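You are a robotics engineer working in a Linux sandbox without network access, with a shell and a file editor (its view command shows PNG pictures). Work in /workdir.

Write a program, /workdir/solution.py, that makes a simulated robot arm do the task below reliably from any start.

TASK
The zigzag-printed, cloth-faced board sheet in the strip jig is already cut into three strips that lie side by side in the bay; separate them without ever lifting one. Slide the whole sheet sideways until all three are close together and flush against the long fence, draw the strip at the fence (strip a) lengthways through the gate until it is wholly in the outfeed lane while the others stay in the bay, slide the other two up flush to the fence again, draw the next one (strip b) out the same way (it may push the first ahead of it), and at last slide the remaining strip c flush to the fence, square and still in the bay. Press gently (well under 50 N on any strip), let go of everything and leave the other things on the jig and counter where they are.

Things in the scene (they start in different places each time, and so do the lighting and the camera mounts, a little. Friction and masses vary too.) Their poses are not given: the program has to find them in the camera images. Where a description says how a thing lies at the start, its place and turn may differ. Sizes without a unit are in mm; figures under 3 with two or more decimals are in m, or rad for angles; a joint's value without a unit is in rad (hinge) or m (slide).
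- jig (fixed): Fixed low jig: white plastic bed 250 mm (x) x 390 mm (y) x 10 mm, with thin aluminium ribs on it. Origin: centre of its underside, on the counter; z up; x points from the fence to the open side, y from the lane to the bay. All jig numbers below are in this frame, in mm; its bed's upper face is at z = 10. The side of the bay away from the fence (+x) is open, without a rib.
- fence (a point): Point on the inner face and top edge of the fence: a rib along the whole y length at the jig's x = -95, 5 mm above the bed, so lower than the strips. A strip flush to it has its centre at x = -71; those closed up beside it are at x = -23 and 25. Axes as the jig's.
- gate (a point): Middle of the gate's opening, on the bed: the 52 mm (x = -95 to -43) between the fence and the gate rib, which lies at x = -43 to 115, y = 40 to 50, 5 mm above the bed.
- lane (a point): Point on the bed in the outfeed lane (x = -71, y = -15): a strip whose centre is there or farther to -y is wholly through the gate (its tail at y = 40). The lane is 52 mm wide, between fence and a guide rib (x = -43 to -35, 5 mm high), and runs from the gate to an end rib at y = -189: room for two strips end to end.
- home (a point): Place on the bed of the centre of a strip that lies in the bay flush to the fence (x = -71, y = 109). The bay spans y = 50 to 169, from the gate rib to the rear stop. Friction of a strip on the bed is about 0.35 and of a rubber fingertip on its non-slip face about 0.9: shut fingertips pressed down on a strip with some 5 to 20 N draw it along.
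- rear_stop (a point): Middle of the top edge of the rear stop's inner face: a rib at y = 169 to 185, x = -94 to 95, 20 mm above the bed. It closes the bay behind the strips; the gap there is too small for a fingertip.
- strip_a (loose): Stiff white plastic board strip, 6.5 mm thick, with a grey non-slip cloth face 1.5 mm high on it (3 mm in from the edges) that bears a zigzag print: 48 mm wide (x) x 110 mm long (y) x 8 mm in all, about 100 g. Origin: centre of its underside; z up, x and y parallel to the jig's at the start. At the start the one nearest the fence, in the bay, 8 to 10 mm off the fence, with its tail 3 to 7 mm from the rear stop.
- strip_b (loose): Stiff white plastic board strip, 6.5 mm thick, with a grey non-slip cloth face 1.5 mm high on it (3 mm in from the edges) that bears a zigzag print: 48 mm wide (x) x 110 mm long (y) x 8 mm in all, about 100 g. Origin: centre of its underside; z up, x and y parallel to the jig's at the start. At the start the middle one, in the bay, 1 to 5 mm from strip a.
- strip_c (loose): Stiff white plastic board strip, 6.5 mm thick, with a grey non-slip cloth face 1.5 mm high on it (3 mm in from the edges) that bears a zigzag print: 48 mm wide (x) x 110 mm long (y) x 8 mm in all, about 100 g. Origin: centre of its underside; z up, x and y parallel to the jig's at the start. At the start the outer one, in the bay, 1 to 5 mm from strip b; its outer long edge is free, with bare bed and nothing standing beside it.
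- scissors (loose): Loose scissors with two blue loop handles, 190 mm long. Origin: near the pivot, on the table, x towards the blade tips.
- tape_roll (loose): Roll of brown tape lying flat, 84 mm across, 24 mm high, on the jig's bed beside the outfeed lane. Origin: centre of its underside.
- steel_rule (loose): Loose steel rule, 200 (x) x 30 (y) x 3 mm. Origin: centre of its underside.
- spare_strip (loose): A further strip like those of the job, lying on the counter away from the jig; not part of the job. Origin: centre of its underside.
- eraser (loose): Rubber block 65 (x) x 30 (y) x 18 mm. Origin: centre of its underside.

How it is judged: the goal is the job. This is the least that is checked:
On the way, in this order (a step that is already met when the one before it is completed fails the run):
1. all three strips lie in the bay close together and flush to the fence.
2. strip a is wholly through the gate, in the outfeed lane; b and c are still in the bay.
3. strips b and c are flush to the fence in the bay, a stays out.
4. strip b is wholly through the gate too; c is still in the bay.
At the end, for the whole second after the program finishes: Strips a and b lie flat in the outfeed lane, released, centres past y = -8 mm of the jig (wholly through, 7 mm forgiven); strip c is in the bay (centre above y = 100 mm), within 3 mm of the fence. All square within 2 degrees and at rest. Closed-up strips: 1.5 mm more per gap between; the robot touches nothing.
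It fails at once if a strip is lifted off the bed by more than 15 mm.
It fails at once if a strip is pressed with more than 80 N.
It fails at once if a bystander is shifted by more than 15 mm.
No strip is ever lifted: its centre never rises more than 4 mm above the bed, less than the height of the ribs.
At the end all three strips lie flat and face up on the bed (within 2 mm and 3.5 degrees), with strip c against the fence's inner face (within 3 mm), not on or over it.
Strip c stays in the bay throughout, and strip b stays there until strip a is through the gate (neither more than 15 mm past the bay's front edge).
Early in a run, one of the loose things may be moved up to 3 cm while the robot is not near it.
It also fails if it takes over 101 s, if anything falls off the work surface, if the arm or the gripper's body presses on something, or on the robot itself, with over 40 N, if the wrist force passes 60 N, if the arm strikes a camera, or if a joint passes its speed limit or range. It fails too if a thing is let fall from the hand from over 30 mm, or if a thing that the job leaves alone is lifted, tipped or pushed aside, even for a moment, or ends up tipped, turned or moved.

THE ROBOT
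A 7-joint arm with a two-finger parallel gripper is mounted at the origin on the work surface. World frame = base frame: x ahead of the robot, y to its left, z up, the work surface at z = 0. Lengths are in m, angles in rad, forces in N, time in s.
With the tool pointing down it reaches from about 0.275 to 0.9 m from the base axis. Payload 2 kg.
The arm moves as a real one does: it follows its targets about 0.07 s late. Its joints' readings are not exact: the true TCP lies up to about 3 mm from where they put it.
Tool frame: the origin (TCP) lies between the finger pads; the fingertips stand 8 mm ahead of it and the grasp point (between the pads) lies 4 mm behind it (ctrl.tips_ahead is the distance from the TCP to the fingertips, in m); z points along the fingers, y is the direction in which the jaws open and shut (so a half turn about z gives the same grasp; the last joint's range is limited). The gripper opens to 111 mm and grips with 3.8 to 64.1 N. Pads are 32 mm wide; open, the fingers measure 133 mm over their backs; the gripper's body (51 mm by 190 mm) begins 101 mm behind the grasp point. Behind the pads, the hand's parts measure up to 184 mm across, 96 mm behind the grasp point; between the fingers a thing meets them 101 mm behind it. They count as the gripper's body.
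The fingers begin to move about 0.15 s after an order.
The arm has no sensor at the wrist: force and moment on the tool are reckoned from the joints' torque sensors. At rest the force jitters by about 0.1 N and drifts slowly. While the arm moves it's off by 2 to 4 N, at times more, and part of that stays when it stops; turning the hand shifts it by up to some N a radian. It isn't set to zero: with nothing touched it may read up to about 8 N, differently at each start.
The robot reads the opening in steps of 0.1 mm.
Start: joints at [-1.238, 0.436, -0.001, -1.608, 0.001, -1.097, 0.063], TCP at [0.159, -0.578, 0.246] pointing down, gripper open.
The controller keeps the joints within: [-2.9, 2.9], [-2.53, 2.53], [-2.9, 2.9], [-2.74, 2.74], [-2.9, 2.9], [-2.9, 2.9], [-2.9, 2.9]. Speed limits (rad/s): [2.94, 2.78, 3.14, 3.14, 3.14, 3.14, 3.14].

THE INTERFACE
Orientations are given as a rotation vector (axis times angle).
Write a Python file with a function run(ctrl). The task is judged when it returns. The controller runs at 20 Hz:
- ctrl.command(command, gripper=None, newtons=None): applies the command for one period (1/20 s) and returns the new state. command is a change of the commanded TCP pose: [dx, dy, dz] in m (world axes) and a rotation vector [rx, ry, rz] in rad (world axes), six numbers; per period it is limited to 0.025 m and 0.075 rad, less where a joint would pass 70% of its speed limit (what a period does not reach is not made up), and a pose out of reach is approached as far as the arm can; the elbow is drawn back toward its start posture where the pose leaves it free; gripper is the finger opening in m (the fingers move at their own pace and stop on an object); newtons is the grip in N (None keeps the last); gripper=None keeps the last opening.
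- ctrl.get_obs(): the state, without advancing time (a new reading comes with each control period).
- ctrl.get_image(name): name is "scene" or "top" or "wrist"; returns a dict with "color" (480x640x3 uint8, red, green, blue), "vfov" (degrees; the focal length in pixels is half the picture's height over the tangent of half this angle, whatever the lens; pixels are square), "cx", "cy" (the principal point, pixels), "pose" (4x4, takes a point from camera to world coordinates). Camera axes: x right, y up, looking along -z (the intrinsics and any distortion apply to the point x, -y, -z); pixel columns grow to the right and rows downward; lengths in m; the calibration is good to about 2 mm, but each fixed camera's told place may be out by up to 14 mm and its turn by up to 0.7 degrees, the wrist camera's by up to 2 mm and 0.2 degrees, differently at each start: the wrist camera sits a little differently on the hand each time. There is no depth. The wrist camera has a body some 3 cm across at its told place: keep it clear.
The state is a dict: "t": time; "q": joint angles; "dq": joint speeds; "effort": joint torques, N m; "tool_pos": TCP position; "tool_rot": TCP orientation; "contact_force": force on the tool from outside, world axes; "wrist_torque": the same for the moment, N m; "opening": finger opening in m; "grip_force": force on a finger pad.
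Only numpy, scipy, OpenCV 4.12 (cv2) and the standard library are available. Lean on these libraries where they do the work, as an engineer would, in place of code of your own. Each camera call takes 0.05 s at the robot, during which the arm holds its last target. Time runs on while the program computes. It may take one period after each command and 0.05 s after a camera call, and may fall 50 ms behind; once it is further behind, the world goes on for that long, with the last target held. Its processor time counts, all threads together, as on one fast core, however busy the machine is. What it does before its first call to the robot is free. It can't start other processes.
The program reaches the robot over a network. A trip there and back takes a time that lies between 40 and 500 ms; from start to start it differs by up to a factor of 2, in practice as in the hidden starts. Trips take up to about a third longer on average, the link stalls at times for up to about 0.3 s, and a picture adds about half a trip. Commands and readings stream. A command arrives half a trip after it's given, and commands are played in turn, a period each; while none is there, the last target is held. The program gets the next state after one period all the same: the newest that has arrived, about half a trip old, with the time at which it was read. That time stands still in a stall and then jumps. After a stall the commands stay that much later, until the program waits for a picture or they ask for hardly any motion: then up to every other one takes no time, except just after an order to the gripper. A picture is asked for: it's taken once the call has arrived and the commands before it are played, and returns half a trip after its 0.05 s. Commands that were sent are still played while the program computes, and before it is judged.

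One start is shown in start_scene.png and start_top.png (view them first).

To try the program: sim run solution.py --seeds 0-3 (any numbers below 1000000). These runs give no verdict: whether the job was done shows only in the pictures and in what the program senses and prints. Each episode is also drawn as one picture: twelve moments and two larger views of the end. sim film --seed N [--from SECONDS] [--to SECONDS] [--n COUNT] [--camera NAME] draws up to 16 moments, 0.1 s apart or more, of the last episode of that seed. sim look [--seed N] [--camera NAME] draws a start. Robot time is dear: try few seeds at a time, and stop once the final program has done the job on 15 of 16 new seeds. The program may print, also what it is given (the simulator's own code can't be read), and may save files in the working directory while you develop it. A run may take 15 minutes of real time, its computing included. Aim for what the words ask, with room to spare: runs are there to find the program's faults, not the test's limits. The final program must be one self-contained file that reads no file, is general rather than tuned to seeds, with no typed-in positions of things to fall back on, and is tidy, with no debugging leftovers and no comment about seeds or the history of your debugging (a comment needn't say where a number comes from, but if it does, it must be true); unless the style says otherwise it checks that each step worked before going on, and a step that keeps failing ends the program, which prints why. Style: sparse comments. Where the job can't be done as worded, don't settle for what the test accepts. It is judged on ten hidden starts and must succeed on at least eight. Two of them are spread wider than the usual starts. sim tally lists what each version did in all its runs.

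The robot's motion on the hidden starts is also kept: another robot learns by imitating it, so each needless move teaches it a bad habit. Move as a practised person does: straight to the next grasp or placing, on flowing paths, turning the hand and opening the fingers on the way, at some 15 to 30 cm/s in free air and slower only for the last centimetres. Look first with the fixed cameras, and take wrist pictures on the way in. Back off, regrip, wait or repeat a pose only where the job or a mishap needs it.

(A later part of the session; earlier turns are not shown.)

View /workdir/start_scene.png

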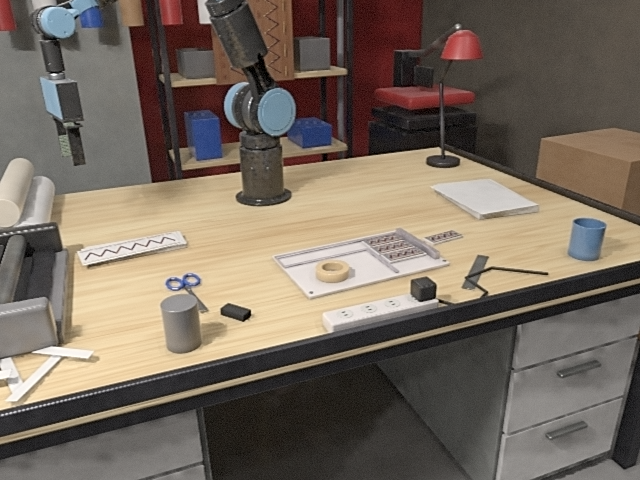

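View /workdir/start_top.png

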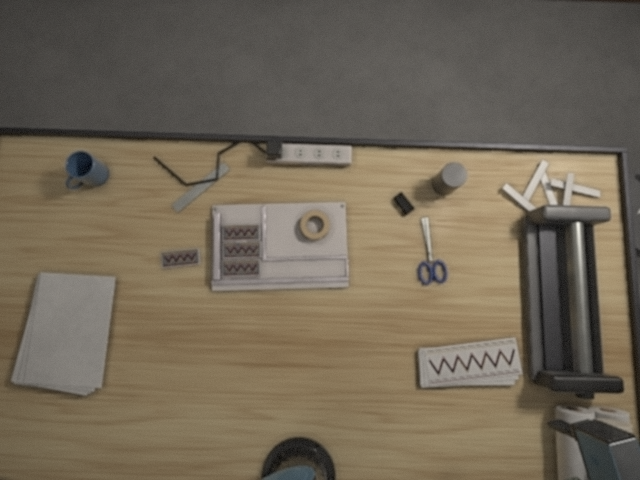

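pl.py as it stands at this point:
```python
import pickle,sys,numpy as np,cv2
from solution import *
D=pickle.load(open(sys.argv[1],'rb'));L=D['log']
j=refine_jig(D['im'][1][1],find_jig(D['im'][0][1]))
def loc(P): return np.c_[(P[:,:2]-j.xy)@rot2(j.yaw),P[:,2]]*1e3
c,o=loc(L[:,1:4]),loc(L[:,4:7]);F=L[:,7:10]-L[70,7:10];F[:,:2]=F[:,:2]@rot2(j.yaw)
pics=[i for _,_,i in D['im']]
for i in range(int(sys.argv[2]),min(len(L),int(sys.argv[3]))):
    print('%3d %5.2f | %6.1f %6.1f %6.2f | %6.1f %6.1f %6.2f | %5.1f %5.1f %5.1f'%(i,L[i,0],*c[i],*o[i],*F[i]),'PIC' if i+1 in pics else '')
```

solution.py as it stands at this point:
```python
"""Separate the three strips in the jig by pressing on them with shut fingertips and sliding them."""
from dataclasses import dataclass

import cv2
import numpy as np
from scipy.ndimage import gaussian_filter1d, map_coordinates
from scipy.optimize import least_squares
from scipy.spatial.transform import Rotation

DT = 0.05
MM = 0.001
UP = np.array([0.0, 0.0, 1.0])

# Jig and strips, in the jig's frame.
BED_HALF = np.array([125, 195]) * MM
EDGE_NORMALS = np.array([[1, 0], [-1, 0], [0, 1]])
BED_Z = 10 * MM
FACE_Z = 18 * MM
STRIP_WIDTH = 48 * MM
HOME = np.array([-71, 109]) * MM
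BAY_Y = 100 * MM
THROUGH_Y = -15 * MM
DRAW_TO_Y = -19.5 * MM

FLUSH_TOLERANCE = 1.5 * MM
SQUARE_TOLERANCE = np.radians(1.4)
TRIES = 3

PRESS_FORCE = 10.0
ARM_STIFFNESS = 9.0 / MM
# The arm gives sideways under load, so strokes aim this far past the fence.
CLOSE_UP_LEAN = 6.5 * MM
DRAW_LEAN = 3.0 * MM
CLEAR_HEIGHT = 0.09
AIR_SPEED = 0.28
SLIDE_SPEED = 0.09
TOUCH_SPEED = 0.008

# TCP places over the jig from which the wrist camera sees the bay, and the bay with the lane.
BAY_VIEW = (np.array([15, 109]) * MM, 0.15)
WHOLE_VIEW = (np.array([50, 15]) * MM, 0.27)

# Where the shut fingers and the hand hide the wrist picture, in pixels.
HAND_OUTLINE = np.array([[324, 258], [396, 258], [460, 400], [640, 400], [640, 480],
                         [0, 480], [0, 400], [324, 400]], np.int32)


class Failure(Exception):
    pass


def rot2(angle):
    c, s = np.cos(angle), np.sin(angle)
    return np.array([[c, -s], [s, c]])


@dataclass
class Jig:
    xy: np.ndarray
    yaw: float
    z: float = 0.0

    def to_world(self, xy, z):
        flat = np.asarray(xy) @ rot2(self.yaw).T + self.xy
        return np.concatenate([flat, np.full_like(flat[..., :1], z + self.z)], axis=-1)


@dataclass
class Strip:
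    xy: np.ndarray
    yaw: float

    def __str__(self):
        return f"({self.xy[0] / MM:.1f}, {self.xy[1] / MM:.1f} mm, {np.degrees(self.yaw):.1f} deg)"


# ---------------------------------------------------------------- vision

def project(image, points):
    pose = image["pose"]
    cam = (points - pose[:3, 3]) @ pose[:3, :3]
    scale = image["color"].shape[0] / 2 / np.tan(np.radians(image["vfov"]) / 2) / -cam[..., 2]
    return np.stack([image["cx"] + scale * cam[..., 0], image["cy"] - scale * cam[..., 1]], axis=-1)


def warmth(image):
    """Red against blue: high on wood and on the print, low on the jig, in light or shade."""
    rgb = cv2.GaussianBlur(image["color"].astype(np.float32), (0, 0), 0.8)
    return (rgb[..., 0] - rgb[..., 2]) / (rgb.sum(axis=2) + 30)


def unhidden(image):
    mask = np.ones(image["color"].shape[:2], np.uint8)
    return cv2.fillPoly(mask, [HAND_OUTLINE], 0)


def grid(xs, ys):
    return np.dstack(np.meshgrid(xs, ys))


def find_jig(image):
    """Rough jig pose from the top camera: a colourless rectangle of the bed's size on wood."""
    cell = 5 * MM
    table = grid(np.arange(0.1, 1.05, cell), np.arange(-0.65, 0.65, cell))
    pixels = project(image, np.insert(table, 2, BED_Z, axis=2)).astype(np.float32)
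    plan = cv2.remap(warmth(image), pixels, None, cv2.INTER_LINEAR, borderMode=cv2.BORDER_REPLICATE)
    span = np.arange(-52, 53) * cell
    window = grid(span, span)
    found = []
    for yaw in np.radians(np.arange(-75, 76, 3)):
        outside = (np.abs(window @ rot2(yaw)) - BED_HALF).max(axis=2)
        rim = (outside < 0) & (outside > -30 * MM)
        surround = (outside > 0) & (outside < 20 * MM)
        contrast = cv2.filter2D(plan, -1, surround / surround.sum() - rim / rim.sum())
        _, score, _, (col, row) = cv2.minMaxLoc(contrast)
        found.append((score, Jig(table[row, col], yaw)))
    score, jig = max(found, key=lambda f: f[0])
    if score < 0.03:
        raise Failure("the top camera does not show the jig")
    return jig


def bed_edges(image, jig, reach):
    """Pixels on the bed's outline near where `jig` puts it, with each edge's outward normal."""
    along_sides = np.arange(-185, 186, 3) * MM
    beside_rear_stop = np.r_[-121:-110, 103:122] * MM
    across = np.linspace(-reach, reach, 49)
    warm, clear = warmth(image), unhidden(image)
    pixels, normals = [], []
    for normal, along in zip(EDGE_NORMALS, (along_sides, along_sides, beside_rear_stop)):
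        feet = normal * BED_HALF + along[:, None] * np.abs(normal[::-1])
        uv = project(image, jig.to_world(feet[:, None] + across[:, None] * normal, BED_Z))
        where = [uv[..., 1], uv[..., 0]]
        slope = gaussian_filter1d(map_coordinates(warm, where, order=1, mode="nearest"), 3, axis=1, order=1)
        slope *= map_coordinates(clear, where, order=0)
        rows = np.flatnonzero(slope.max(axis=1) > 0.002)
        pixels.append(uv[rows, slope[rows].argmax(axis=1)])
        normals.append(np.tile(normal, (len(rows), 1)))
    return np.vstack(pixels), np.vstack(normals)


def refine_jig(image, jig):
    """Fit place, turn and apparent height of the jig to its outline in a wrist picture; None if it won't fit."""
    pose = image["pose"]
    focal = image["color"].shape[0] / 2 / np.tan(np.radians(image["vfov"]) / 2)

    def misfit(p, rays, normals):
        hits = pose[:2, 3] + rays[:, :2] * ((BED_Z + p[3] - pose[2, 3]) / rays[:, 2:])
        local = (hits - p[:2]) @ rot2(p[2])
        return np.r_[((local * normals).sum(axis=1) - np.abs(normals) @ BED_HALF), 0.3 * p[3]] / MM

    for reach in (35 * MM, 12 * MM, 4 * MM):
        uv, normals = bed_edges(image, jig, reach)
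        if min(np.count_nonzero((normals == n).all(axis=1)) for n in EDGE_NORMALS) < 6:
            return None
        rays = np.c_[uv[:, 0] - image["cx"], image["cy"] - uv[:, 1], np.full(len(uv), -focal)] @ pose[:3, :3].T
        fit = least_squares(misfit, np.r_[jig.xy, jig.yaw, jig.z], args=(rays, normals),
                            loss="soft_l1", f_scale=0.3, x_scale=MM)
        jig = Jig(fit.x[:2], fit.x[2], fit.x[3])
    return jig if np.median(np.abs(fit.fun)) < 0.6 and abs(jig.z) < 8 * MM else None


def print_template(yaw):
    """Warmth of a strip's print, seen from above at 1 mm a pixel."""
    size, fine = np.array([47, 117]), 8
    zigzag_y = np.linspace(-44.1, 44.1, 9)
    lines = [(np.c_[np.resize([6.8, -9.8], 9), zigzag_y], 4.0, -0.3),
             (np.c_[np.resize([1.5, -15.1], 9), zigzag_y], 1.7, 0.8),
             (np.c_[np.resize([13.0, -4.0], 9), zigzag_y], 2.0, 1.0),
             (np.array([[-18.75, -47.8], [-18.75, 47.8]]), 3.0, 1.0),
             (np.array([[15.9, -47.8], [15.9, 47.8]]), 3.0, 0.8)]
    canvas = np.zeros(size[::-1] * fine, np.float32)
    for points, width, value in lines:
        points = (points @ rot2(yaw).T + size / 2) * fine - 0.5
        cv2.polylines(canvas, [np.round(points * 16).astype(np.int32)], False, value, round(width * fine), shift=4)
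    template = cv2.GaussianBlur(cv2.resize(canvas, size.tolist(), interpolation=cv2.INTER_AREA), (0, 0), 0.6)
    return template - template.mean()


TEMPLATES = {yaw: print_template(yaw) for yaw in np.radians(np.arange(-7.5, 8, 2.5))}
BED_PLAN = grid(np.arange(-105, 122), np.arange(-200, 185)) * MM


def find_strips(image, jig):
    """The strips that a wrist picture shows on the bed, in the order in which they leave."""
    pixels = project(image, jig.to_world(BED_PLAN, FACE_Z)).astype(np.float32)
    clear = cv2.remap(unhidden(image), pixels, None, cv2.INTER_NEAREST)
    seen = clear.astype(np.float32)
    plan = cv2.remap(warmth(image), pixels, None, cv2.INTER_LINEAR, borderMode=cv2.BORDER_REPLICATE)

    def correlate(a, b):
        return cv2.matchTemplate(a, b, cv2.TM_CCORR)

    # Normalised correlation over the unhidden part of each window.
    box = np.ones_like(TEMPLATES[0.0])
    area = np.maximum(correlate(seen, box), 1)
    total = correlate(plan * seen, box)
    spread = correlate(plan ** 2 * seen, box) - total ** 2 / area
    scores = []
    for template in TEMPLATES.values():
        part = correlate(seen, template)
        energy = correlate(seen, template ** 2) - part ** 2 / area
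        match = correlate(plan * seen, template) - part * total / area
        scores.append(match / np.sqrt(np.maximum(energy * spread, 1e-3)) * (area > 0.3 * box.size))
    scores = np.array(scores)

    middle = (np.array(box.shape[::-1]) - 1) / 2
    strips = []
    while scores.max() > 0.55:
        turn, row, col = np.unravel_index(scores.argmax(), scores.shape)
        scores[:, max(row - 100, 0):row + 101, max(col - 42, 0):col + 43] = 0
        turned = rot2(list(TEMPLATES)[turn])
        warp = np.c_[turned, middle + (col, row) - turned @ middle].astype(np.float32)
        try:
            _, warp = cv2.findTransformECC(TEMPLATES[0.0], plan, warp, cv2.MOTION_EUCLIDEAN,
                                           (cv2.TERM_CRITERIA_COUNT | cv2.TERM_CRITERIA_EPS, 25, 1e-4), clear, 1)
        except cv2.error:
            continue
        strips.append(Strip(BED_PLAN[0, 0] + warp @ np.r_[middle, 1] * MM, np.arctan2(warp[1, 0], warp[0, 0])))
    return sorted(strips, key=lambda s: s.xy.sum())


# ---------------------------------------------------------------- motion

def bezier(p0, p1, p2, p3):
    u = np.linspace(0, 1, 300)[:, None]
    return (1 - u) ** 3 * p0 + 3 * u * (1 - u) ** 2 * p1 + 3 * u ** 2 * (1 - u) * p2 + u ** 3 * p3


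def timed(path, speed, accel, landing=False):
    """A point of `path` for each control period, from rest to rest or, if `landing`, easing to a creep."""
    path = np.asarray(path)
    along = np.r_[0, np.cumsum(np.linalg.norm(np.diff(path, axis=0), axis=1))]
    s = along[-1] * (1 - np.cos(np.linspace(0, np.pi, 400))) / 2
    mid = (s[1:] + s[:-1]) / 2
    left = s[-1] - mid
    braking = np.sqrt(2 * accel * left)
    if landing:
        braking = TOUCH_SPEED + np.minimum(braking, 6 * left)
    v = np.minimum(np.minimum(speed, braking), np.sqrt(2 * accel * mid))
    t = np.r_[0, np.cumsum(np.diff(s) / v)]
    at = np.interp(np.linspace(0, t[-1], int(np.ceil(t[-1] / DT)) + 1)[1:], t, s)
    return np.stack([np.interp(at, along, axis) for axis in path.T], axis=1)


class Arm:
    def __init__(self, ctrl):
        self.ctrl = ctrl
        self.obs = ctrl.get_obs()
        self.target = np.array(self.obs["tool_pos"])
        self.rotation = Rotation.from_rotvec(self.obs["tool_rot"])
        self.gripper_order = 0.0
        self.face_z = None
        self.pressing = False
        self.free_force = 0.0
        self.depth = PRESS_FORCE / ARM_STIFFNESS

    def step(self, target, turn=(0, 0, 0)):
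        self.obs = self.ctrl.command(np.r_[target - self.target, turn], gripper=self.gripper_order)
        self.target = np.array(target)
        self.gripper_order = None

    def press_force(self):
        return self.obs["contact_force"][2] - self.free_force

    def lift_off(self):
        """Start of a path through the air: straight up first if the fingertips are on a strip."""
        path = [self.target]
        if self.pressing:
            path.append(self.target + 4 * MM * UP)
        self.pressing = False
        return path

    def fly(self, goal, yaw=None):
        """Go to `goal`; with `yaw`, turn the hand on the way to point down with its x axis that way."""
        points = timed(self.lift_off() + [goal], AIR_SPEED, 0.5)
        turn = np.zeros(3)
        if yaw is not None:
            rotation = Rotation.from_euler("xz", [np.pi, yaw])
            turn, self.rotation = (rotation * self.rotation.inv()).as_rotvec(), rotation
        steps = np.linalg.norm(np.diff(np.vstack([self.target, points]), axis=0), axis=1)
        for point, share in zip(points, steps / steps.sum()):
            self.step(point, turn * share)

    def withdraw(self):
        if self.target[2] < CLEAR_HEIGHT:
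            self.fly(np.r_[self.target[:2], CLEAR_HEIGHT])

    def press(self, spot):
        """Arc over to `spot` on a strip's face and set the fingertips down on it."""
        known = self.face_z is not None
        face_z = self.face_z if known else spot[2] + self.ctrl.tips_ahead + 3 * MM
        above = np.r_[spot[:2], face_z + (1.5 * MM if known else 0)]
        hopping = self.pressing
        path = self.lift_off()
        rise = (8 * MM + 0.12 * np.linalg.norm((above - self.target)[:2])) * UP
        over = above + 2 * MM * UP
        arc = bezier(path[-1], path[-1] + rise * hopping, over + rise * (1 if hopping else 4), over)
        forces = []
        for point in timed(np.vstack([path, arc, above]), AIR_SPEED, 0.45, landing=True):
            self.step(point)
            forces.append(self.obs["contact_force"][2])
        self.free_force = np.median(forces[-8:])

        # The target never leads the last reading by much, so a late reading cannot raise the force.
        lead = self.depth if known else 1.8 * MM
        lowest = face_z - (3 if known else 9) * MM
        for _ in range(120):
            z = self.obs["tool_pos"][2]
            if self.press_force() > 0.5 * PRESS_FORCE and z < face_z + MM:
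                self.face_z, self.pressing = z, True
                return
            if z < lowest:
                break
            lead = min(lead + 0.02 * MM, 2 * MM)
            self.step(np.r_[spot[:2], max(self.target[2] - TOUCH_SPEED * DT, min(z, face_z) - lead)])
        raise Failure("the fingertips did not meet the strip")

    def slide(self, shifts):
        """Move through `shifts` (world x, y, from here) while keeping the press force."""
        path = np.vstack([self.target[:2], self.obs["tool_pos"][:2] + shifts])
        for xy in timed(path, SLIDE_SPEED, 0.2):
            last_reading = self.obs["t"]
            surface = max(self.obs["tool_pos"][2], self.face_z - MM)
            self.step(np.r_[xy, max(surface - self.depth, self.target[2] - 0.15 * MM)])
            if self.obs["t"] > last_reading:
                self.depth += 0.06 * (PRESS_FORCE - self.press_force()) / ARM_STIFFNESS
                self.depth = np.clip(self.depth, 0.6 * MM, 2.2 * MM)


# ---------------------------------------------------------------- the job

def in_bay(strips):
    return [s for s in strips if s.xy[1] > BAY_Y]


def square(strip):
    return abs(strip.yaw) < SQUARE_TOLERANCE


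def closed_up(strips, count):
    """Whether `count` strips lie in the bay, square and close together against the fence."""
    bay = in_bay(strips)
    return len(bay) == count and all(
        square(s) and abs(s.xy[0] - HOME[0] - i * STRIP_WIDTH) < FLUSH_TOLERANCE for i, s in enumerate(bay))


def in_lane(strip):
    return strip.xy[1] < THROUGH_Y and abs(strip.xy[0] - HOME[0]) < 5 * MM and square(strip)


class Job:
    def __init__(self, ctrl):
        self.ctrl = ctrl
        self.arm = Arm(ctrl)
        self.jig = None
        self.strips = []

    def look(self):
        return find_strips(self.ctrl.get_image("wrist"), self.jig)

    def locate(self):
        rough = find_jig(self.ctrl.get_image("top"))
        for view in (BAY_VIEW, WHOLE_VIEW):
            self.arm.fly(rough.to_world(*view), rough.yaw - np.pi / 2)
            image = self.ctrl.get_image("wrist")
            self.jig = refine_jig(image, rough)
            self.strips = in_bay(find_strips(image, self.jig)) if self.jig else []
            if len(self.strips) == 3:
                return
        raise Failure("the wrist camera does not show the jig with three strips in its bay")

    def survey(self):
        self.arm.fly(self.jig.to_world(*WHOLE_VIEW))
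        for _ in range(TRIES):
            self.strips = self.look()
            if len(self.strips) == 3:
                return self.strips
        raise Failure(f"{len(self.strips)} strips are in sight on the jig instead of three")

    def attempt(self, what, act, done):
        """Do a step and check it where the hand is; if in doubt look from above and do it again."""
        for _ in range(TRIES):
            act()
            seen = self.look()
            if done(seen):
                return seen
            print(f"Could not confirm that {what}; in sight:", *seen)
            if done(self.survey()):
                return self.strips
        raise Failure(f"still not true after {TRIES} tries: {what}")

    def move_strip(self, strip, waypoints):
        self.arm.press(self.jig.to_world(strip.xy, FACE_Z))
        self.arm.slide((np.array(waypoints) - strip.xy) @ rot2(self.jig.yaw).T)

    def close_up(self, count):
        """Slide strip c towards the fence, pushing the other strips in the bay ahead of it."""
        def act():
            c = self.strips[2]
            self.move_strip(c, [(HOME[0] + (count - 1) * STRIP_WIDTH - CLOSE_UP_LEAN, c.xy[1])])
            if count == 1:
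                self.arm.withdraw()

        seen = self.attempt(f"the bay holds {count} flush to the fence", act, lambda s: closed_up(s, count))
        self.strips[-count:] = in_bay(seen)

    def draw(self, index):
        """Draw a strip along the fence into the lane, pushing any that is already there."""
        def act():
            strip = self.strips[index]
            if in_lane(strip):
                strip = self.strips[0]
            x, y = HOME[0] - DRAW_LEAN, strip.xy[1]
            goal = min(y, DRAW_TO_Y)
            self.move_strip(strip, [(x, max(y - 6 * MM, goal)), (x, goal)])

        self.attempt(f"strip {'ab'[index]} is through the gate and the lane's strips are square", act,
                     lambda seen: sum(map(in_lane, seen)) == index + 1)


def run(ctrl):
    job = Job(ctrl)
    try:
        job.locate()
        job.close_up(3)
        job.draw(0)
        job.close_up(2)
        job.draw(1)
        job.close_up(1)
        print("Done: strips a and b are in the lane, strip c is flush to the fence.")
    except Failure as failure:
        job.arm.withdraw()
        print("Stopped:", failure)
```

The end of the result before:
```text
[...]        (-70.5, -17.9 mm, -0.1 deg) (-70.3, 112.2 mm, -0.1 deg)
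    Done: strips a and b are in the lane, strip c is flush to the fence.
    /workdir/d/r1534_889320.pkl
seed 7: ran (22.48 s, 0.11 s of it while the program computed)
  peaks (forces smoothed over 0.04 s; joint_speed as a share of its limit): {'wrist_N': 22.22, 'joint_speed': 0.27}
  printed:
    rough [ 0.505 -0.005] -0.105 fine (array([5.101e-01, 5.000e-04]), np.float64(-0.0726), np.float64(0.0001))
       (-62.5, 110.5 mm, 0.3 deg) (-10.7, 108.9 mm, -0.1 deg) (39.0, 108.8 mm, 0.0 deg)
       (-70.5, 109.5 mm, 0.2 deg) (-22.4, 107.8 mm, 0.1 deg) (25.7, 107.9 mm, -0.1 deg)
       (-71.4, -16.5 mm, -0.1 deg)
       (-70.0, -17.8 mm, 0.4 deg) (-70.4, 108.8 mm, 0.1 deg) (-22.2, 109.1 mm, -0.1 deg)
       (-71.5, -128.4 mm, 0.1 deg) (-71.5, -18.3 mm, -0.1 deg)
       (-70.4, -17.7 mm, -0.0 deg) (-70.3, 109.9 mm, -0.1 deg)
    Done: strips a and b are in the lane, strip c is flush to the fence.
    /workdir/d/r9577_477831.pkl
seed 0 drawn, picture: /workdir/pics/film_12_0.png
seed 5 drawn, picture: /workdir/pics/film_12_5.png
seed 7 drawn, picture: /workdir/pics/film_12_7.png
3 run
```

```bash
cd /workdir; python3 - <<'E'
s=open('solution.py').read()
def rep(a,b):
    global s
    assert s.count(a)==1,a
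    s=s.replace(a,b)
rep("DRAW_TO_Y = -19.5 * MM","DRAW_TO_Y = -21.5 * MM")
rep("FLUSH_TOLERANCE = 1.5","FLUSH_TOLERANCE = 2.0")
rep('''    found = []
''','''    within_reach = (np.linalg.norm(table, axis=2) < 0.85).astype(np.uint8)
    found = []
''')
rep("cv2.minMaxLoc(contrast)","cv2.minMaxLoc(contrast, within_reach)")
open('solution.py','w').write(s)
E
python3 pl.py d/r1534_*.pkl 85 420 | awk 'NR%2==0 || /PIC/'
```

View /workdir/pics/film_12_5.png

```text
 86  4.82 |   27.9  109.9  98.98 |   20.9  108.9 125.42 |   0.9   0.8   0.7 
 88  4.92 |   33.2  110.3  77.13 |   25.3  109.6 107.85 |  -0.3   1.1   0.6 
 90  5.02 |   36.8  110.6  58.17 |   30.7  109.9  86.91 |   0.9   2.1   1.4 
 92  5.12 |   38.7  110.8  44.10 |   34.7  109.8  64.67 |   1.1   1.8   0.3 
 94  5.22 |   39.4  110.8  35.99 |   36.3  109.3  47.56 |   0.5   1.1   0.9 
 96  5.32 |   39.5  110.8  31.45 |   38.0  109.6  37.46 |   1.3   1.0  -0.1 
 98  5.42 |   39.6  110.8  28.92 |   39.2  110.0  32.95 |   1.6   1.1  -0.1 
100  5.52 |   39.6  110.8  27.50 |   39.9  110.6  31.06 |   1.6   0.3  -0.2 
102  5.62 |   39.6  110.8  26.65 |   40.2  110.8  29.69 |   1.7  -0.1  -0.3 
104  5.72 |   39.6  110.8  25.85 |   40.1  110.7  28.39 |   1.8  -0.1  -0.1 
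106  5.82 |   39.6  110.8  25.15 |   39.9  110.6  27.25 |   1.6  -0.4   0.1 
108  5.92 |   39.6  110.8  24.77 |   39.8  110.5  26.19 |   1.7  -0.0   0.2 
110  6.02 |   39.3  110.8  24.77 |   39.8  110.5  25.87 |  -1.0  -0.3   9.0 
112  6.12 |   37.3  110.8  24.74 |   39.8  110.5  25.83 |  -1.2  -0.3  12.1 
114  6.22 |   33.4  110.7  24.77 |   39.8  110.5  25.89 |   1.8  -1.2   6.9 
116  6.32 |   27.6  110.6  24.70 |   39.6  110.6  25.84 |   5.3  -0.9  10.7 
118  6.42 |   22.7  110.5  24.73 |   35.7  111.0  25.83 |   5.9   1.1  10.5 
120  6.52 |   19.8  110.5  24.74 |   29.5  111.1  25.85 |   5.3   1.6   8.4 
122  6.62 |   18.8  110.5  24.73 |   24.7  111.2  25.90 |   5.6   0.3   4.2 PIC
124  6.90 |   18.8  110.5  26.93 |   22.5  111.4  25.87 |   7.8   0.4   5.9 
126  7.00 |   17.0  110.4  33.00 |   21.9  111.2  25.96 |   4.4   1.3   1.1 
128  7.10 |    7.8  110.2  38.41 |   17.4  109.5  28.17 |   1.8   0.2  -0.9 
130  7.20 |   -6.9  109.7  41.77 |   12.8  109.2  34.57 |   2.0   0.4  -0.3 
132  7.30 |  -26.2  109.2  43.11 |    0.7  108.7  40.66 |   1.1   0.2  -0.6 
134  7.40 |  -45.8  108.7  41.96 |  -16.8  108.6  43.98 |   1.7   0.2  -0.3 
136  7.50 |  -59.9  108.3  38.88 |  -37.5  108.3  44.43 |   1.5   1.6   0.3 
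138  7.60 |  -67.3  108.1  35.23 |  -55.5  108.3  42.72 |   0.2   1.0  -0.3 
140  7.70 |  -70.2  108.0  31.75 |  -66.1  108.7  39.26 |  -0.1   0.3  -0.4 
142  7.80 |  -70.7  108.0  29.26 |  -69.7  108.8  35.30 |  -0.2   0.9   0.3 
144  7.90 |  -70.7  108.0  27.83 |  -70.4  107.9  31.15 |   0.0   0.9  -0.1 
146  8.00 |  -70.7  108.0  26.98 |  -70.4  107.0  28.24 |   0.4   1.1  -0.4 
148  8.10 |  -70.7  108.0  26.18 |  -70.4  106.7  27.05 |   0.3   1.4   0.2 
150  8.20 |  -70.7  108.0  25.38 |  -70.5  106.9  26.74 |   0.1   1.3   0.4 
152  8.30 |  -70.7  108.0  24.58 |  -70.7  107.2  26.23 |   0.2   1.3   0.4 
154  8.40 |  -70.7  108.0  24.48 |  -70.7  107.2  25.68 |  -3.4   0.7  19.6 
156  8.50 |  -71.2  107.0  24.57 |  -70.7  107.2  25.68 |  -3.2   0.4  18.1 
158  8.60 |  -72.5  104.4  24.70 |  -70.8  107.2  25.72 |  -2.3   1.5  14.6 
160  8.70 |  -74.0   99.8  24.78 |  -70.7  107.1  25.63 |  -3.5   5.5  24.4 
162  8.80 |  -74.0   92.9  24.89 |  -70.8  106.4  25.70 |   1.0   6.7  14.9 
164  8.90 |  -74.0   84.3  25.03 |  -70.9  101.3  25.75 |   3.6   5.1  10.0 
166  9.00 |  -74.0   75.4  25.03 |  -71.0   93.1  25.74 |   2.9   5.2  10.2 
168  9.10 |  -74.0   66.5  25.04 |  -71.0   83.6  25.74 |   2.9   5.5  10.0 
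170  9.20 |  -74.0   57.6  25.05 |  -71.1   74.2  25.74 |   3.6   5.7  11.0 
172  9.30 |  -74.0   48.7  25.06 |  -71.1   65.2  25.73 |   2.7   5.5  12.1 
174  9.40 |  -74.0   39.8  25.09 |  -71.2   56.3  25.73 |   2.6   5.3  11.6 
176  9.50 |  -74.0   30.9  25.11 |  -71.2   47.3  25.72 |   2.2   4.7  11.3 
178  9.60 |  -74.0   22.0  25.12 |  -71.3   38.3  25.72 |   1.9   4.8  11.8 
180  9.70 |  -74.0   13.1  25.12 |  -71.3   29.4  25.72 |   2.4   5.7  11.6 
182  9.80 |  -74.0    4.2  25.12 |  -71.4   20.4  25.71 |   2.3   5.9  12.0 
184  9.90 |  -74.0   -4.5  25.11 |  -71.4   11.4  25.70 |   1.3   5.9  12.3 
186 10.00 |  -74.0  -11.4  25.10 |  -71.5    2.5  25.70 |   1.8   5.4  11.9 
188 10.10 |  -74.0  -16.3  25.10 |  -71.5   -5.8  25.70 |   1.9   5.3  11.6 
190 10.20 |  -74.0  -19.2  25.09 |  -71.5  -12.2  25.69 |   1.7   5.3  12.1 
192 10.30 |  -74.0  -20.3  25.09 |  -71.6  -16.3  25.69 |   1.9   5.2  12.1 PIC
194 10.58 |  -74.0  -20.3  27.35 |  -71.6  -19.0  25.71 |   2.0   4.9   9.9 
196 10.68 |  -73.0  -19.0  33.63 |  -71.8  -19.3  25.90 |   2.1   2.2  -0.9 
198 10.78 |  -67.6  -11.9  39.93 |  -74.7  -21.1  28.72 |   0.9   0.7  -0.4 
200 10.88 |  -58.8   -0.3  44.59 |  -72.9  -18.6  35.94 |  -0.2  -0.5   0.4 
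202 10.98 |  -47.0   15.2  47.86 |  -63.5   -8.0  43.75 |   0.2   0.5   0.4 
204 11.08 |  -32.4   34.4  49.70 |  -52.1    6.6  49.09 |   0.9   0.5   0.1 
206 11.18 |  -15.8   56.1  49.72 |  -38.9   23.2  52.09 |   0.5   0.1  -0.8 
208 11.28 |   -0.9   75.6  47.86 |  -23.3   43.9  53.19 |   0.3   0.7  -0.0 
210 11.38 |   11.0   91.3  44.51 |   -6.8   66.1  52.07 |   0.7   1.7   0.0 
212 11.48 |   19.6  102.5  39.98 |    6.6   84.6  48.77 |   0.5   1.7   0.5 
214 11.58 |   23.9  108.2  35.48 |   16.9   98.3  44.35 |   1.1   1.9   0.2 
216 11.68 |   25.6  110.4  31.65 |   23.3  106.9  39.11 |   1.1   1.5   0.9 
218 11.78 |   25.9  110.8  29.09 |   24.9  109.6  34.06 |  -0.7   1.0   0.3 
220 11.88 |   25.9  110.8  27.64 |   25.1  109.9  30.70 |  -0.7   0.6   0.3 
222 11.98 |   25.9  110.8  26.78 |   25.7  110.5  29.25 |  -0.4   1.0   0.5 
224 12.08 |   25.9  110.8  25.98 |   26.2  110.7  28.49 |  -0.2   1.1   0.4 
226 12.18 |   25.9  110.8  25.18 |   26.4  110.7  27.67 |  -0.1   0.9   0.4 
228 12.28 |   25.9  110.8  24.94 |   26.4  110.6  26.61 |  -0.0   0.7   0.4 
230 12.38 |   25.9  110.8  24.90 |   26.3  110.5  25.78 |  -1.9   1.6  13.9 
232 12.48 |   24.9  110.8  25.17 |   26.3  110.5  25.77 |  -1.9   1.8  13.4 
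234 12.58 |   22.1  110.7  25.17 |   26.3  110.5  25.77 |  -1.9   1.8  13.4 
236 12.68 |   17.5  110.7  25.16 |   26.2  110.5  25.77 |   2.9  -1.1  12.8 
238 12.78 |   11.0  110.7  25.19 |   24.3  110.7  25.79 |   3.6   1.1  11.3 
240 12.88 |    2.7  110.7  25.18 |   18.9  110.7  25.78 |   4.2   1.2  11.0 
242 12.98 |   -5.9  110.6  25.18 |   11.4  110.7  25.78 |   4.8   1.2  10.9 
244 13.08 |  -14.2  110.6  25.18 |    2.5  110.7  25.78 |   4.5   1.2   9.6 
246 13.18 |  -20.7  110.5  25.16 |   -6.6  110.7  25.78 |   4.0   0.4   8.4 
248 13.28 |  -25.3  110.5  25.14 |  -14.6  110.8  25.79 |   4.2   0.0   7.8 
250 13.38 |  -28.1  110.5  25.10 |  -20.5  110.9  25.78 |   4.3   0.2   7.7 
252 13.48 |  -29.1  110.5  25.08 |  -23.4  111.1  25.81 |   6.3  -0.1   4.5 PIC
254 13.77 |  -29.1  110.5  27.20 |  -25.2  111.2  25.80 |   6.9   0.0   5.2 
256 13.87 |  -30.6  110.5  33.11 |  -25.8  111.0  25.92 |   2.7   1.0  -0.3 
258 13.97 |  -39.8  110.6  37.78 |  -30.2  109.3  28.23 |   0.8   0.4  -0.3 
260 14.07 |  -54.0  110.7  38.75 |  -34.4  109.2  34.61 |   2.3   0.3   0.0 
262 14.17 |  -64.3  110.8  36.46 |  -46.4  109.4  39.45 |   1.3   1.1   0.3 
264 14.27 |  -69.1  110.8  33.15 |  -61.0  110.5  39.72 |   0.9   1.4   0.3 
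266 14.37 |  -70.5  110.8  30.18 |  -68.7  111.9  36.91 |   0.4   1.3  -0.3 
268 14.47 |  -70.5  110.8  28.32 |  -70.6  111.9  33.07 |   0.5   1.0  -0.1 
270 14.57 |  -70.5  110.8  27.28 |  -70.9  111.1  29.41 |   0.1   1.4  -0.2 
272 14.67 |  -70.5  110.8  26.48 |  -70.7  110.5  27.39 |   0.2   1.4  -0.3 
274 14.77 |  -70.5  110.8  25.68 |  -70.4  110.3  26.81 |  -0.0   1.1   0.3 
276 14.87 |  -70.5  110.8  24.89 |  -70.2  110.3  26.51 |  -0.0   1.2   0.6 
278 14.97 |  -70.5  110.8  24.85 |  -70.1  110.3  25.85 |  -0.4   1.3   1.4 
280 15.07 |  -70.7  110.6  24.91 |  -70.1  110.3  25.67 |  -2.9   2.6  17.7 
282 15.17 |  -71.5  108.8  25.01 |  -70.1  110.3  25.68 |  -2.8   3.1  17.0 
284 15.27 |  -73.1  105.3  25.08 |  -70.1  110.3  25.66 |  -3.3   4.4  20.1 
286 15.37 |  -73.6   99.6  25.05 |  -70.1  109.8  25.69 |  -0.0   6.4  15.3 
288 15.47 |  -73.6   92.0  25.12 |  -70.3  106.1  25.74 |   3.2   5.8   9.0 
290 15.57 |  -73.6   83.2  25.13 |  -70.3   99.3  25.73 |   3.7   5.5   9.8 
292 15.67 |  -73.6   74.4  25.11 |  -70.4   90.7  25.72 |   2.8   5.7  10.9 
294 15.77 |  -73.6   65.5  25.12 |  -70.5   81.5  25.72 |   2.8   5.4  10.5 
296 15.87 |  -73.6   56.7  25.12 |  -70.5   72.3  25.72 |   2.6   6.3  11.2 
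298 15.97 |  -73.6   47.9  25.11 |  -70.6   63.5  25.71 |   2.2   5.7  11.4 
300 16.07 |  -73.6   39.1  25.11 |  -70.6   54.7  25.70 |   1.7   5.8  11.6 
302 16.17 |  -73.6   30.3  25.10 |  -70.7   45.8  25.70 |   2.2   5.0  11.5 
304 16.27 |  -73.6   21.5  25.10 |  -70.7   37.0  25.69 |   2.4   5.6  11.9 
306 16.37 |  -73.6   12.7  25.09 |  -70.7   28.1  25.69 |   2.4   5.6  12.1 
308 16.47 |  -73.6    3.9  25.08 |  -70.8   19.3  25.68 |   3.1   5.5  13.5 
310 16.57 |  -73.6   -4.6  25.08 |  -70.9   10.4  25.68 |   2.6   6.4  13.9 
312 16.67 |  -73.6  -11.3  25.07 |  -70.9    1.6  25.67 |   1.5   7.2  14.5 
314 16.77 |  -73.6  -16.1  25.07 |  -71.0   -6.5  25.67 |   1.1   5.1  15.4 
316 16.87 |  -73.6  -19.0  25.07 |  -71.0  -12.7  25.67 |   0.1   5.3  15.8 
318 16.97 |  -73.6  -20.0  25.07 |  -71.0  -16.8  25.66 |   0.6   5.9  15.8 PIC
320 17.25 |  -73.6  -20.0  27.35 |  -71.0  -19.2  25.67 |   0.1   5.5  14.7 
322 17.35 |  -72.9  -18.4  33.65 |  -71.1  -19.5  25.84 |   1.2   2.0   1.3 
324 17.45 |  -69.6   -9.7  39.69 |  -74.3  -21.5  28.36 |  -0.2  -0.0  -0.6 
326 17.55 |  -64.1    4.2  43.97 |  -73.5  -18.3  35.63 |  -0.7  -1.3  -0.4 
328 17.65 |  -56.8   22.7  46.74 |  -66.8   -5.5  43.18 |  -0.1  -0.1  -0.1 
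330 17.75 |  -47.9   45.5  47.81 |  -59.6   12.5  47.82 |   0.6   0.1  -0.4 
332 17.85 |  -38.8   68.7  46.77 |  -51.7   33.2  50.02 |   0.2  -0.2  -1.1 
334 17.95 |  -31.5   87.4  43.96 |  -42.3   56.8  50.19 |   1.0   1.2   0.4 
336 18.05 |  -26.2  101.0  39.79 |  -34.0   79.6  47.81 |   0.7   0.5   0.4 
338 18.15 |  -23.4  108.1  35.48 |  -28.0   96.7  43.72 |   0.5   0.4   0.5 
340 18.25 |  -22.3  110.8  31.70 |  -24.3  106.8  38.56 |   0.7   0.9   0.3 
342 18.35 |  -22.1  111.3  29.11 |  -23.4  109.9  33.70 |   0.4   1.5   0.9 
344 18.45 |  -22.1  111.3  27.64 |  -23.0  110.5  30.43 |   0.3   1.2   0.5 
346 18.55 |  -22.1  111.3  26.78 |  -22.1  110.7  28.96 |   0.4   1.2   0.7 
348 18.65 |  -22.1  111.3  25.98 |  -21.5  110.8  28.28 |   0.1   1.0   1.0 
350 18.75 |  -22.1  111.3  25.18 |  -21.3  110.9  27.54 |   0.2   1.1   0.9 
352 18.85 |  -22.1  111.3  24.94 |  -21.6  110.9  26.48 |   0.3   1.0   0.9 
354 18.95 |  -22.1  111.3  24.90 |  -21.8  110.9  25.72 |  -1.5   1.8  16.3 
356 19.05 |  -23.1  111.3  25.12 |  -21.8  110.9  25.72 |  -1.5   1.4  15.7 
358 19.15 |  -25.9  111.3  25.11 |  -21.8  110.9  25.71 |  -1.5   1.4  16.3 
360 19.25 |  -30.5  111.2  25.11 |  -21.8  110.9  25.72 |   3.0  -0.0  15.0 
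362 19.35 |  -37.1  111.2  25.13 |  -23.8  111.2  25.73 |   5.5   1.1  12.9 
364 19.45 |  -45.3  111.1  25.13 |  -29.1  111.3  25.73 |   5.8   0.6  13.2 
366 19.55 |  -54.0  111.0  25.13 |  -36.6  111.3  25.73 |   6.4   0.3  12.9 
368 19.65 |  -62.2  111.0  25.13 |  -45.5  111.3  25.73 |   5.8   1.0  12.1 
370 19.75 |  -68.7  110.9  25.13 |  -54.6  111.3  25.73 |   5.8   1.0  12.1 
372 19.85 |  -73.4  110.9  25.13 |  -62.6  111.4  25.74 |   4.4   0.9  10.5 
374 19.95 |  -76.2  110.9  25.13 |  -68.5  111.5  25.74 |   4.4   0.4  10.2 
376 20.05 |  -77.1  110.9  25.13 |  -71.5  111.6  25.78 |   6.6   0.3   6.1 
378 20.15 |  -77.1  110.9  27.47 |  -73.0  111.7  25.77 |   7.2   0.8   6.4 
380 20.25 |  -77.1  110.9  34.40 |  -74.2  111.5  25.88 |   2.5   1.7   0.9 
382 20.35 |  -77.1  110.9  45.91 |  -78.3  109.5  28.35 |   0.3   0.7  -0.9 
384 20.45 |  -77.1  110.9  61.74 |  -79.4  109.0  37.10 |   0.7   0.6  -1.1 
386 20.55 |  -77.1  110.9  75.55 |  -78.4  109.5  52.01 |   1.6   0.6  -0.5 
388 20.65 |  -77.1  110.9  84.78 |  -77.4  110.4  69.34 |   1.2   0.1  -0.0 
390 20.75 |  -77.1  110.9  89.41 |  -76.6  111.2  82.79 |   0.9   0.2   1.5 
391 20.80 |  -77.1  110.9  90.00 |  -76.4  111.3  87.03 |   0.2   0.5   0.9 PIC
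```

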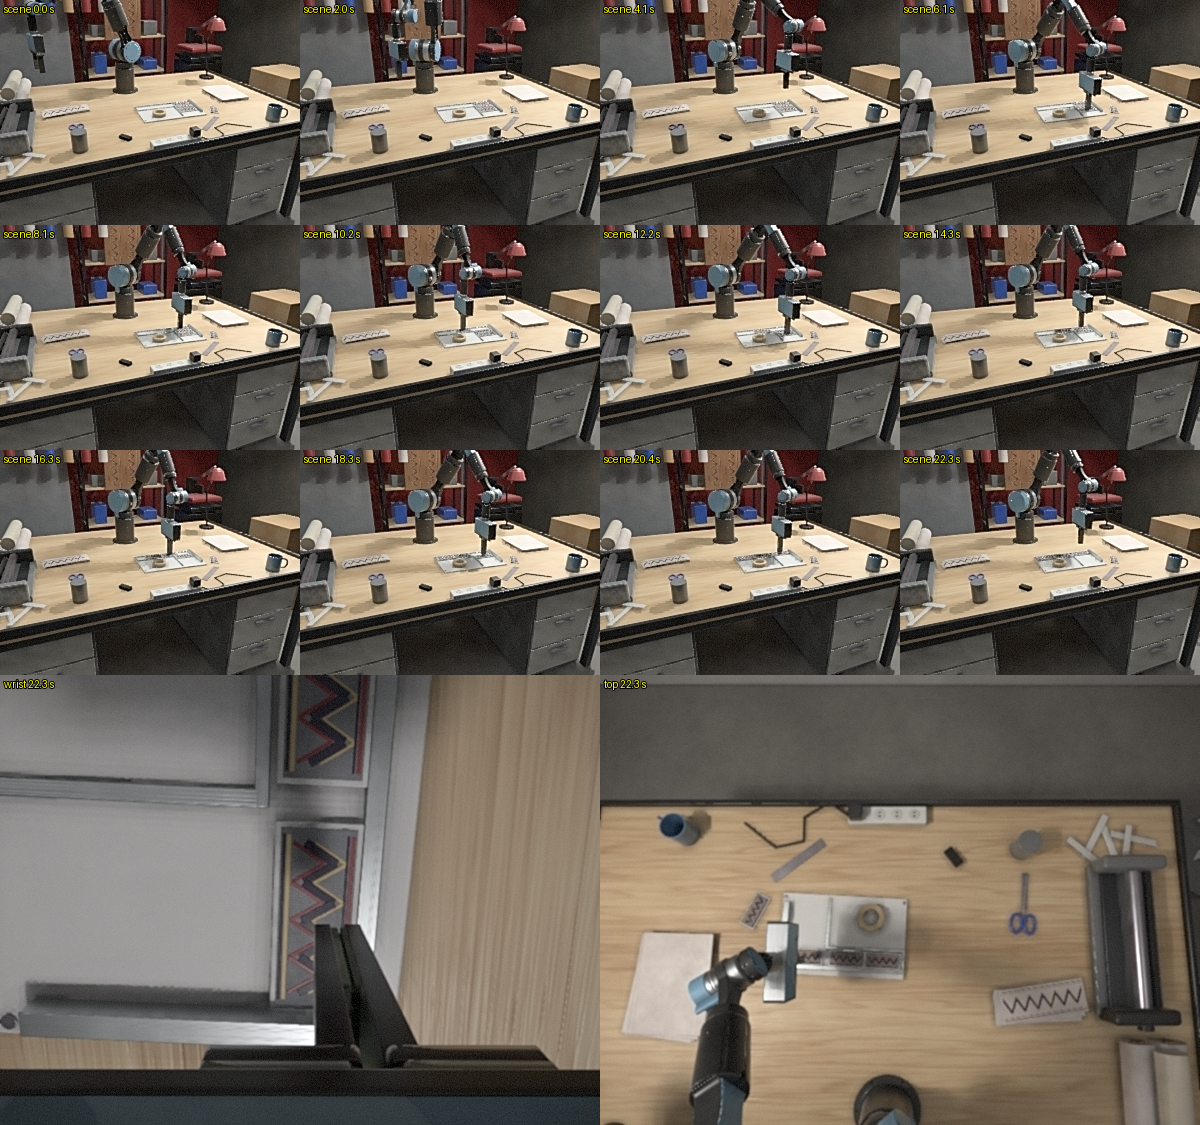

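```bash
cd /workdir; python3 - <<'E'
s=open('solution.py').read()
def rep(a,b):
    global s
    assert s.count(a)==1,a
    s=s.replace(a,b)
rep("0.6 * MM, 2.2 * MM)","0.45 * MM, 2.2 * MM)")
rep('''and set the fingertips down on it."""''','''and set the fingertips down; returns whether they met it."""''')
rep('''        self.free_force = np.median(forces[-8:])
''','''        self.free_force = np.median(forces[-8:])
        self.pressing = True
''')
rep('''                self.face_z, self.pressing = z, True
                return
''','''                self.face_z = z
                return True
''')
rep('''        raise Failure("the fingertips did not meet the strip")
''','''        return False
''')
rep('''        self.arm.press(self.jig.to_world(strip.xy, FACE_Z))
        self.arm.slide((np.array(waypoints) - strip.xy) @ rot2(self.jig.yaw).T)
''','''        if self.arm.press(self.jig.to_world(strip.xy, FACE_Z)):
            self.arm.slide((np.array(waypoints) - strip.xy) @ rot2(self.jig.yaw).T)
        else:
            print("The fingertips did not meet the strip.")
''')
rep('''        self.arm.fly(self.jig.to_world(*WHOLE_VIEW))
''','''        self.arm.fly(self.jig.to_world(*WHOLE_VIEW))
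        self.arm.face_z = None
''')
open('solution.py','w').write(s)
E
cat > fault.py <<'E'
_sl=Arm.slide; _n=[0]
def _slide(self,sh):
    _n[0]+=1
    if _n[0] in (1,3,5,7,9): sh=sh*0.55
    _sl(self,sh)
Arm.slide=_slide
_rj2=refine_jig; _m=[0]
def refine_jig(im,j):
    _m[0]+=1
    return None if _m[0]==1 else _rj2(im,j)
E
cat solution.py wrap.py fault.py > dev.py; sim run dev.py --seeds 8
```

```text
seed 8: ran (6.8 s, 0.11 s of it while the program computed)
  peaks (forces smoothed over 0.04 s; joint_speed as a share of its limit): {'wrist_N': 0.8, 'joint_speed': 0.25}
  printed:
    rough [0.535 0.09 ] 0.209 fine (array([0.5344, 0.1015]), np.float64(0.2074), np.float64(0.0016))
       (-61.7, 108.6 mm, -0.1 deg) (-12.3, 108.9 mm, -0.2 deg)
    Stopped: the wrist camera does not show the jig with three strips in its bay
    /workdir/d/r3846_521159.pkl
seed 8 drawn, picture: /workdir/pics/film_13_8.png
1 run
```

```bash
cd /workdir; python3 -c "
import cv2,numpy as np,pickle,glob
D=pickle.load(open(glob.glob('d/r3846*')[0],'rb'))
cv2.imwrite('m.png',np.hstack([w[1]['color'][...,::-1] for w in D['im'][1:]]))"
```

View /workdir/m.png

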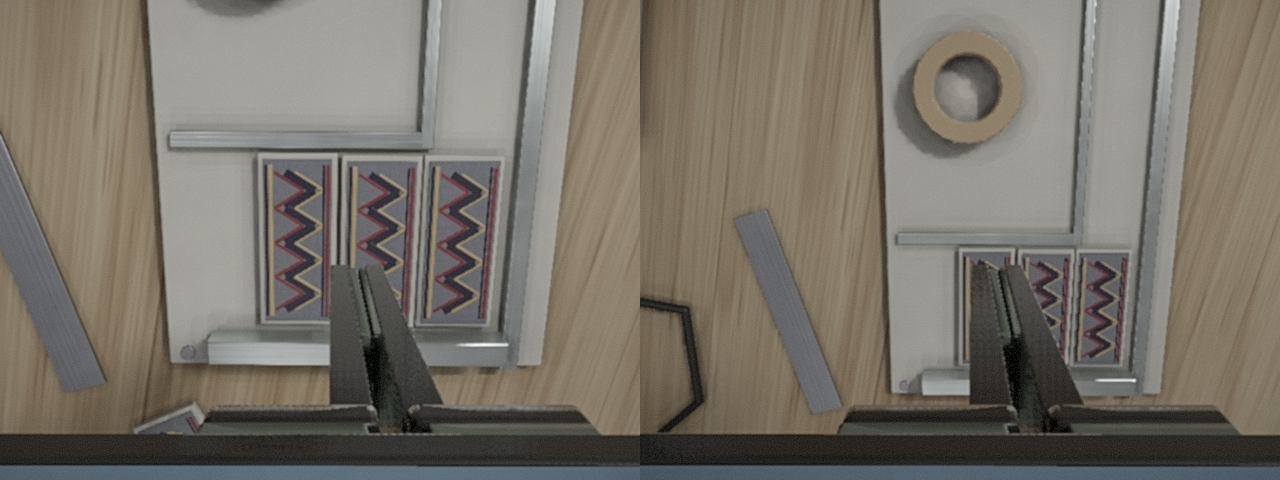

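```bash
cd /workdir; sed -i 's/np.array(\[15, 109\]) \* MM, 0.15/np.array([15, 120]) * MM, 0.15/; s/np.array(\[50, 15\]) \* MM, 0.27/np.array([-108, 20]) * MM, 0.27/' solution.py; cat solution.py wrap.py fault.py > dev.py; sim run dev.py --seeds 8
```

```text
seed 8: ran (55.87 s, 0.11 s of it while the program computed)
  peaks (forces smoothed over 0.04 s; joint_speed as a share of its limit): {'wrist_N': 27.54, 'joint_speed': 0.25}
  printed:
    rough [0.535 0.09 ] 0.209 fine (array([0.5334, 0.1036]), np.float64(0.2049), np.float64(0.001))
       (-61.2, 108.1 mm, -0.0 deg) (-11.7, 108.6 mm, -0.1 deg) (39.1, 107.5 mm, -0.0 deg)
       (-63.1, 105.2 mm, 0.2 deg) (-15.2, 105.5 mm, 0.2 deg) (32.6, 104.5 mm, 0.1 deg)
    Could not confirm that the bay holds 3 flush to the fence; in sight: (-63.1, 105.2 mm, 0.2 deg) (-15.2, 105.5 mm, 0.2 deg) (32.6, 104.5 mm, 0.1 deg)
       (-65.4, 108.0 mm, 0.1 deg) (-17.3, 108.4 mm, 0.2 deg) (30.7, 107.4 mm, 0.1 deg)
       (-68.8, 104.9 mm, 0.2 deg) (-20.9, 105.3 mm, 0.2 deg) (27.0, 104.3 mm, -0.1 deg)
    Could not confirm that the bay holds 3 flush to the fence; in sight: (-68.8, 104.9 mm, 0.2 deg) (-20.9, 105.3 mm, 0.2 deg) (27.0, 104.3 mm, -0.1 deg)
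       (-70.3, 107.6 mm, 0.0 deg) (-22.3, 108.1 mm, 0.0 deg) (25.8, 107.1 mm, 0.0 deg)
       (-69.3, 35.6 mm, -0.0 deg) (-21.4, 83.8 mm, -0.3 deg) (26.4, 104.8 mm, -0.1 deg)
    Could not confirm that strip a is through the gate and the lane's strips are square; in sight: (-69.3, 35.6 mm, -0.0 deg) (-21.4, 83.8 mm, -0.3 deg) (26.4, 104.8 mm, -0.1 deg)
       (-70.2, 37.1 mm, 0.1 deg) (-22.2, 108.1 mm, 0.1 deg) (25.9, 107.1 mm, 0.1 deg)
       (-69.7, -22.9 mm, -0.0 deg)
       (-68.3, -23.4 mm, 0.4 deg) (-48.4, 104.8 mm, 0.4 deg) (-0.6, 104.1 mm, 0.3 deg)
    Could not confirm that the bay holds 2 flush to the fence; in sight: (-68.3, -23.4 mm, 0.4 deg) (-48.4, 104.8 mm, 0.4 deg) (-0.6, 104.1 mm, 0.3 deg)
       (-70.0, -21.2 mm, 0.1 deg) (-50.4, 107.3 mm, 0.3 deg) (-2.3, 106.5 mm, 0.4 deg)
       (-68.4, -23.2 mm, 0.4 deg) (-68.8, 105.0 mm, 0.1 deg) (-20.9, 104.1 mm, -0.1 deg)
    Could not confirm that the bay holds 2 flush to the fence; in sight: (-68.4, -23.2 mm, 0.4 deg) (-68.8, 105.0 mm, 0.1 deg) (-20.9, 104.1 mm, -0.1 deg)
       (-70.0, -21.2 mm, 0.1 deg) (-70.3, 107.3 mm, 0.2 deg) (-22.2, 106.4 mm, 0.1 deg)
       (-69.2, -74.3 mm, 0.1 deg) (-69.3, 35.6 mm, -0.1 deg) (-21.4, 104.2 mm, -0.0 deg)
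    Could not confirm that strip b is through the gate and the lane's strips are square; in sight: (-69.2, -74.3 mm, 0.1 deg) (-69.3, 35.6 mm, -0.1 deg) (-21.4, 104.2 mm, -0.0 deg)
       (-70.0, -72.9 mm, 0.0 deg) (-70.2, 37.1 mm, 0.2 deg) (-22.1, 106.4 mm, 0.1 deg)
       (-69.6, -132.7 mm, 0.1 deg) (-69.7, -22.9 mm, -0.0 deg)
       (-68.9, -22.5 mm, 0.1 deg) (-49.5, 104.4 mm, 0.3 deg)
    Could not confirm that the bay holds 1 flush to the fence; in sight: (-68.9, -22.5 mm, 0.1 deg) (-49.5, 104.4 mm, 0.3 deg)
       (-69.8, -131.3 mm, 0.3 deg) (-70.0, -21.2 mm, 0.1 deg) (-50.7, 105.9 mm, 0.4 deg)
       (-69.0, -22.2 mm, 0.1 deg) (-69.1, 104.4 mm, -0.1 deg)
    Done: strips a and b are in the lane, strip c is flush to the fence.
    /workdir/d/r3846_372959.pkl
seed 8 drawn, picture: /workdir/pics/film_14_8.png
1 run
```

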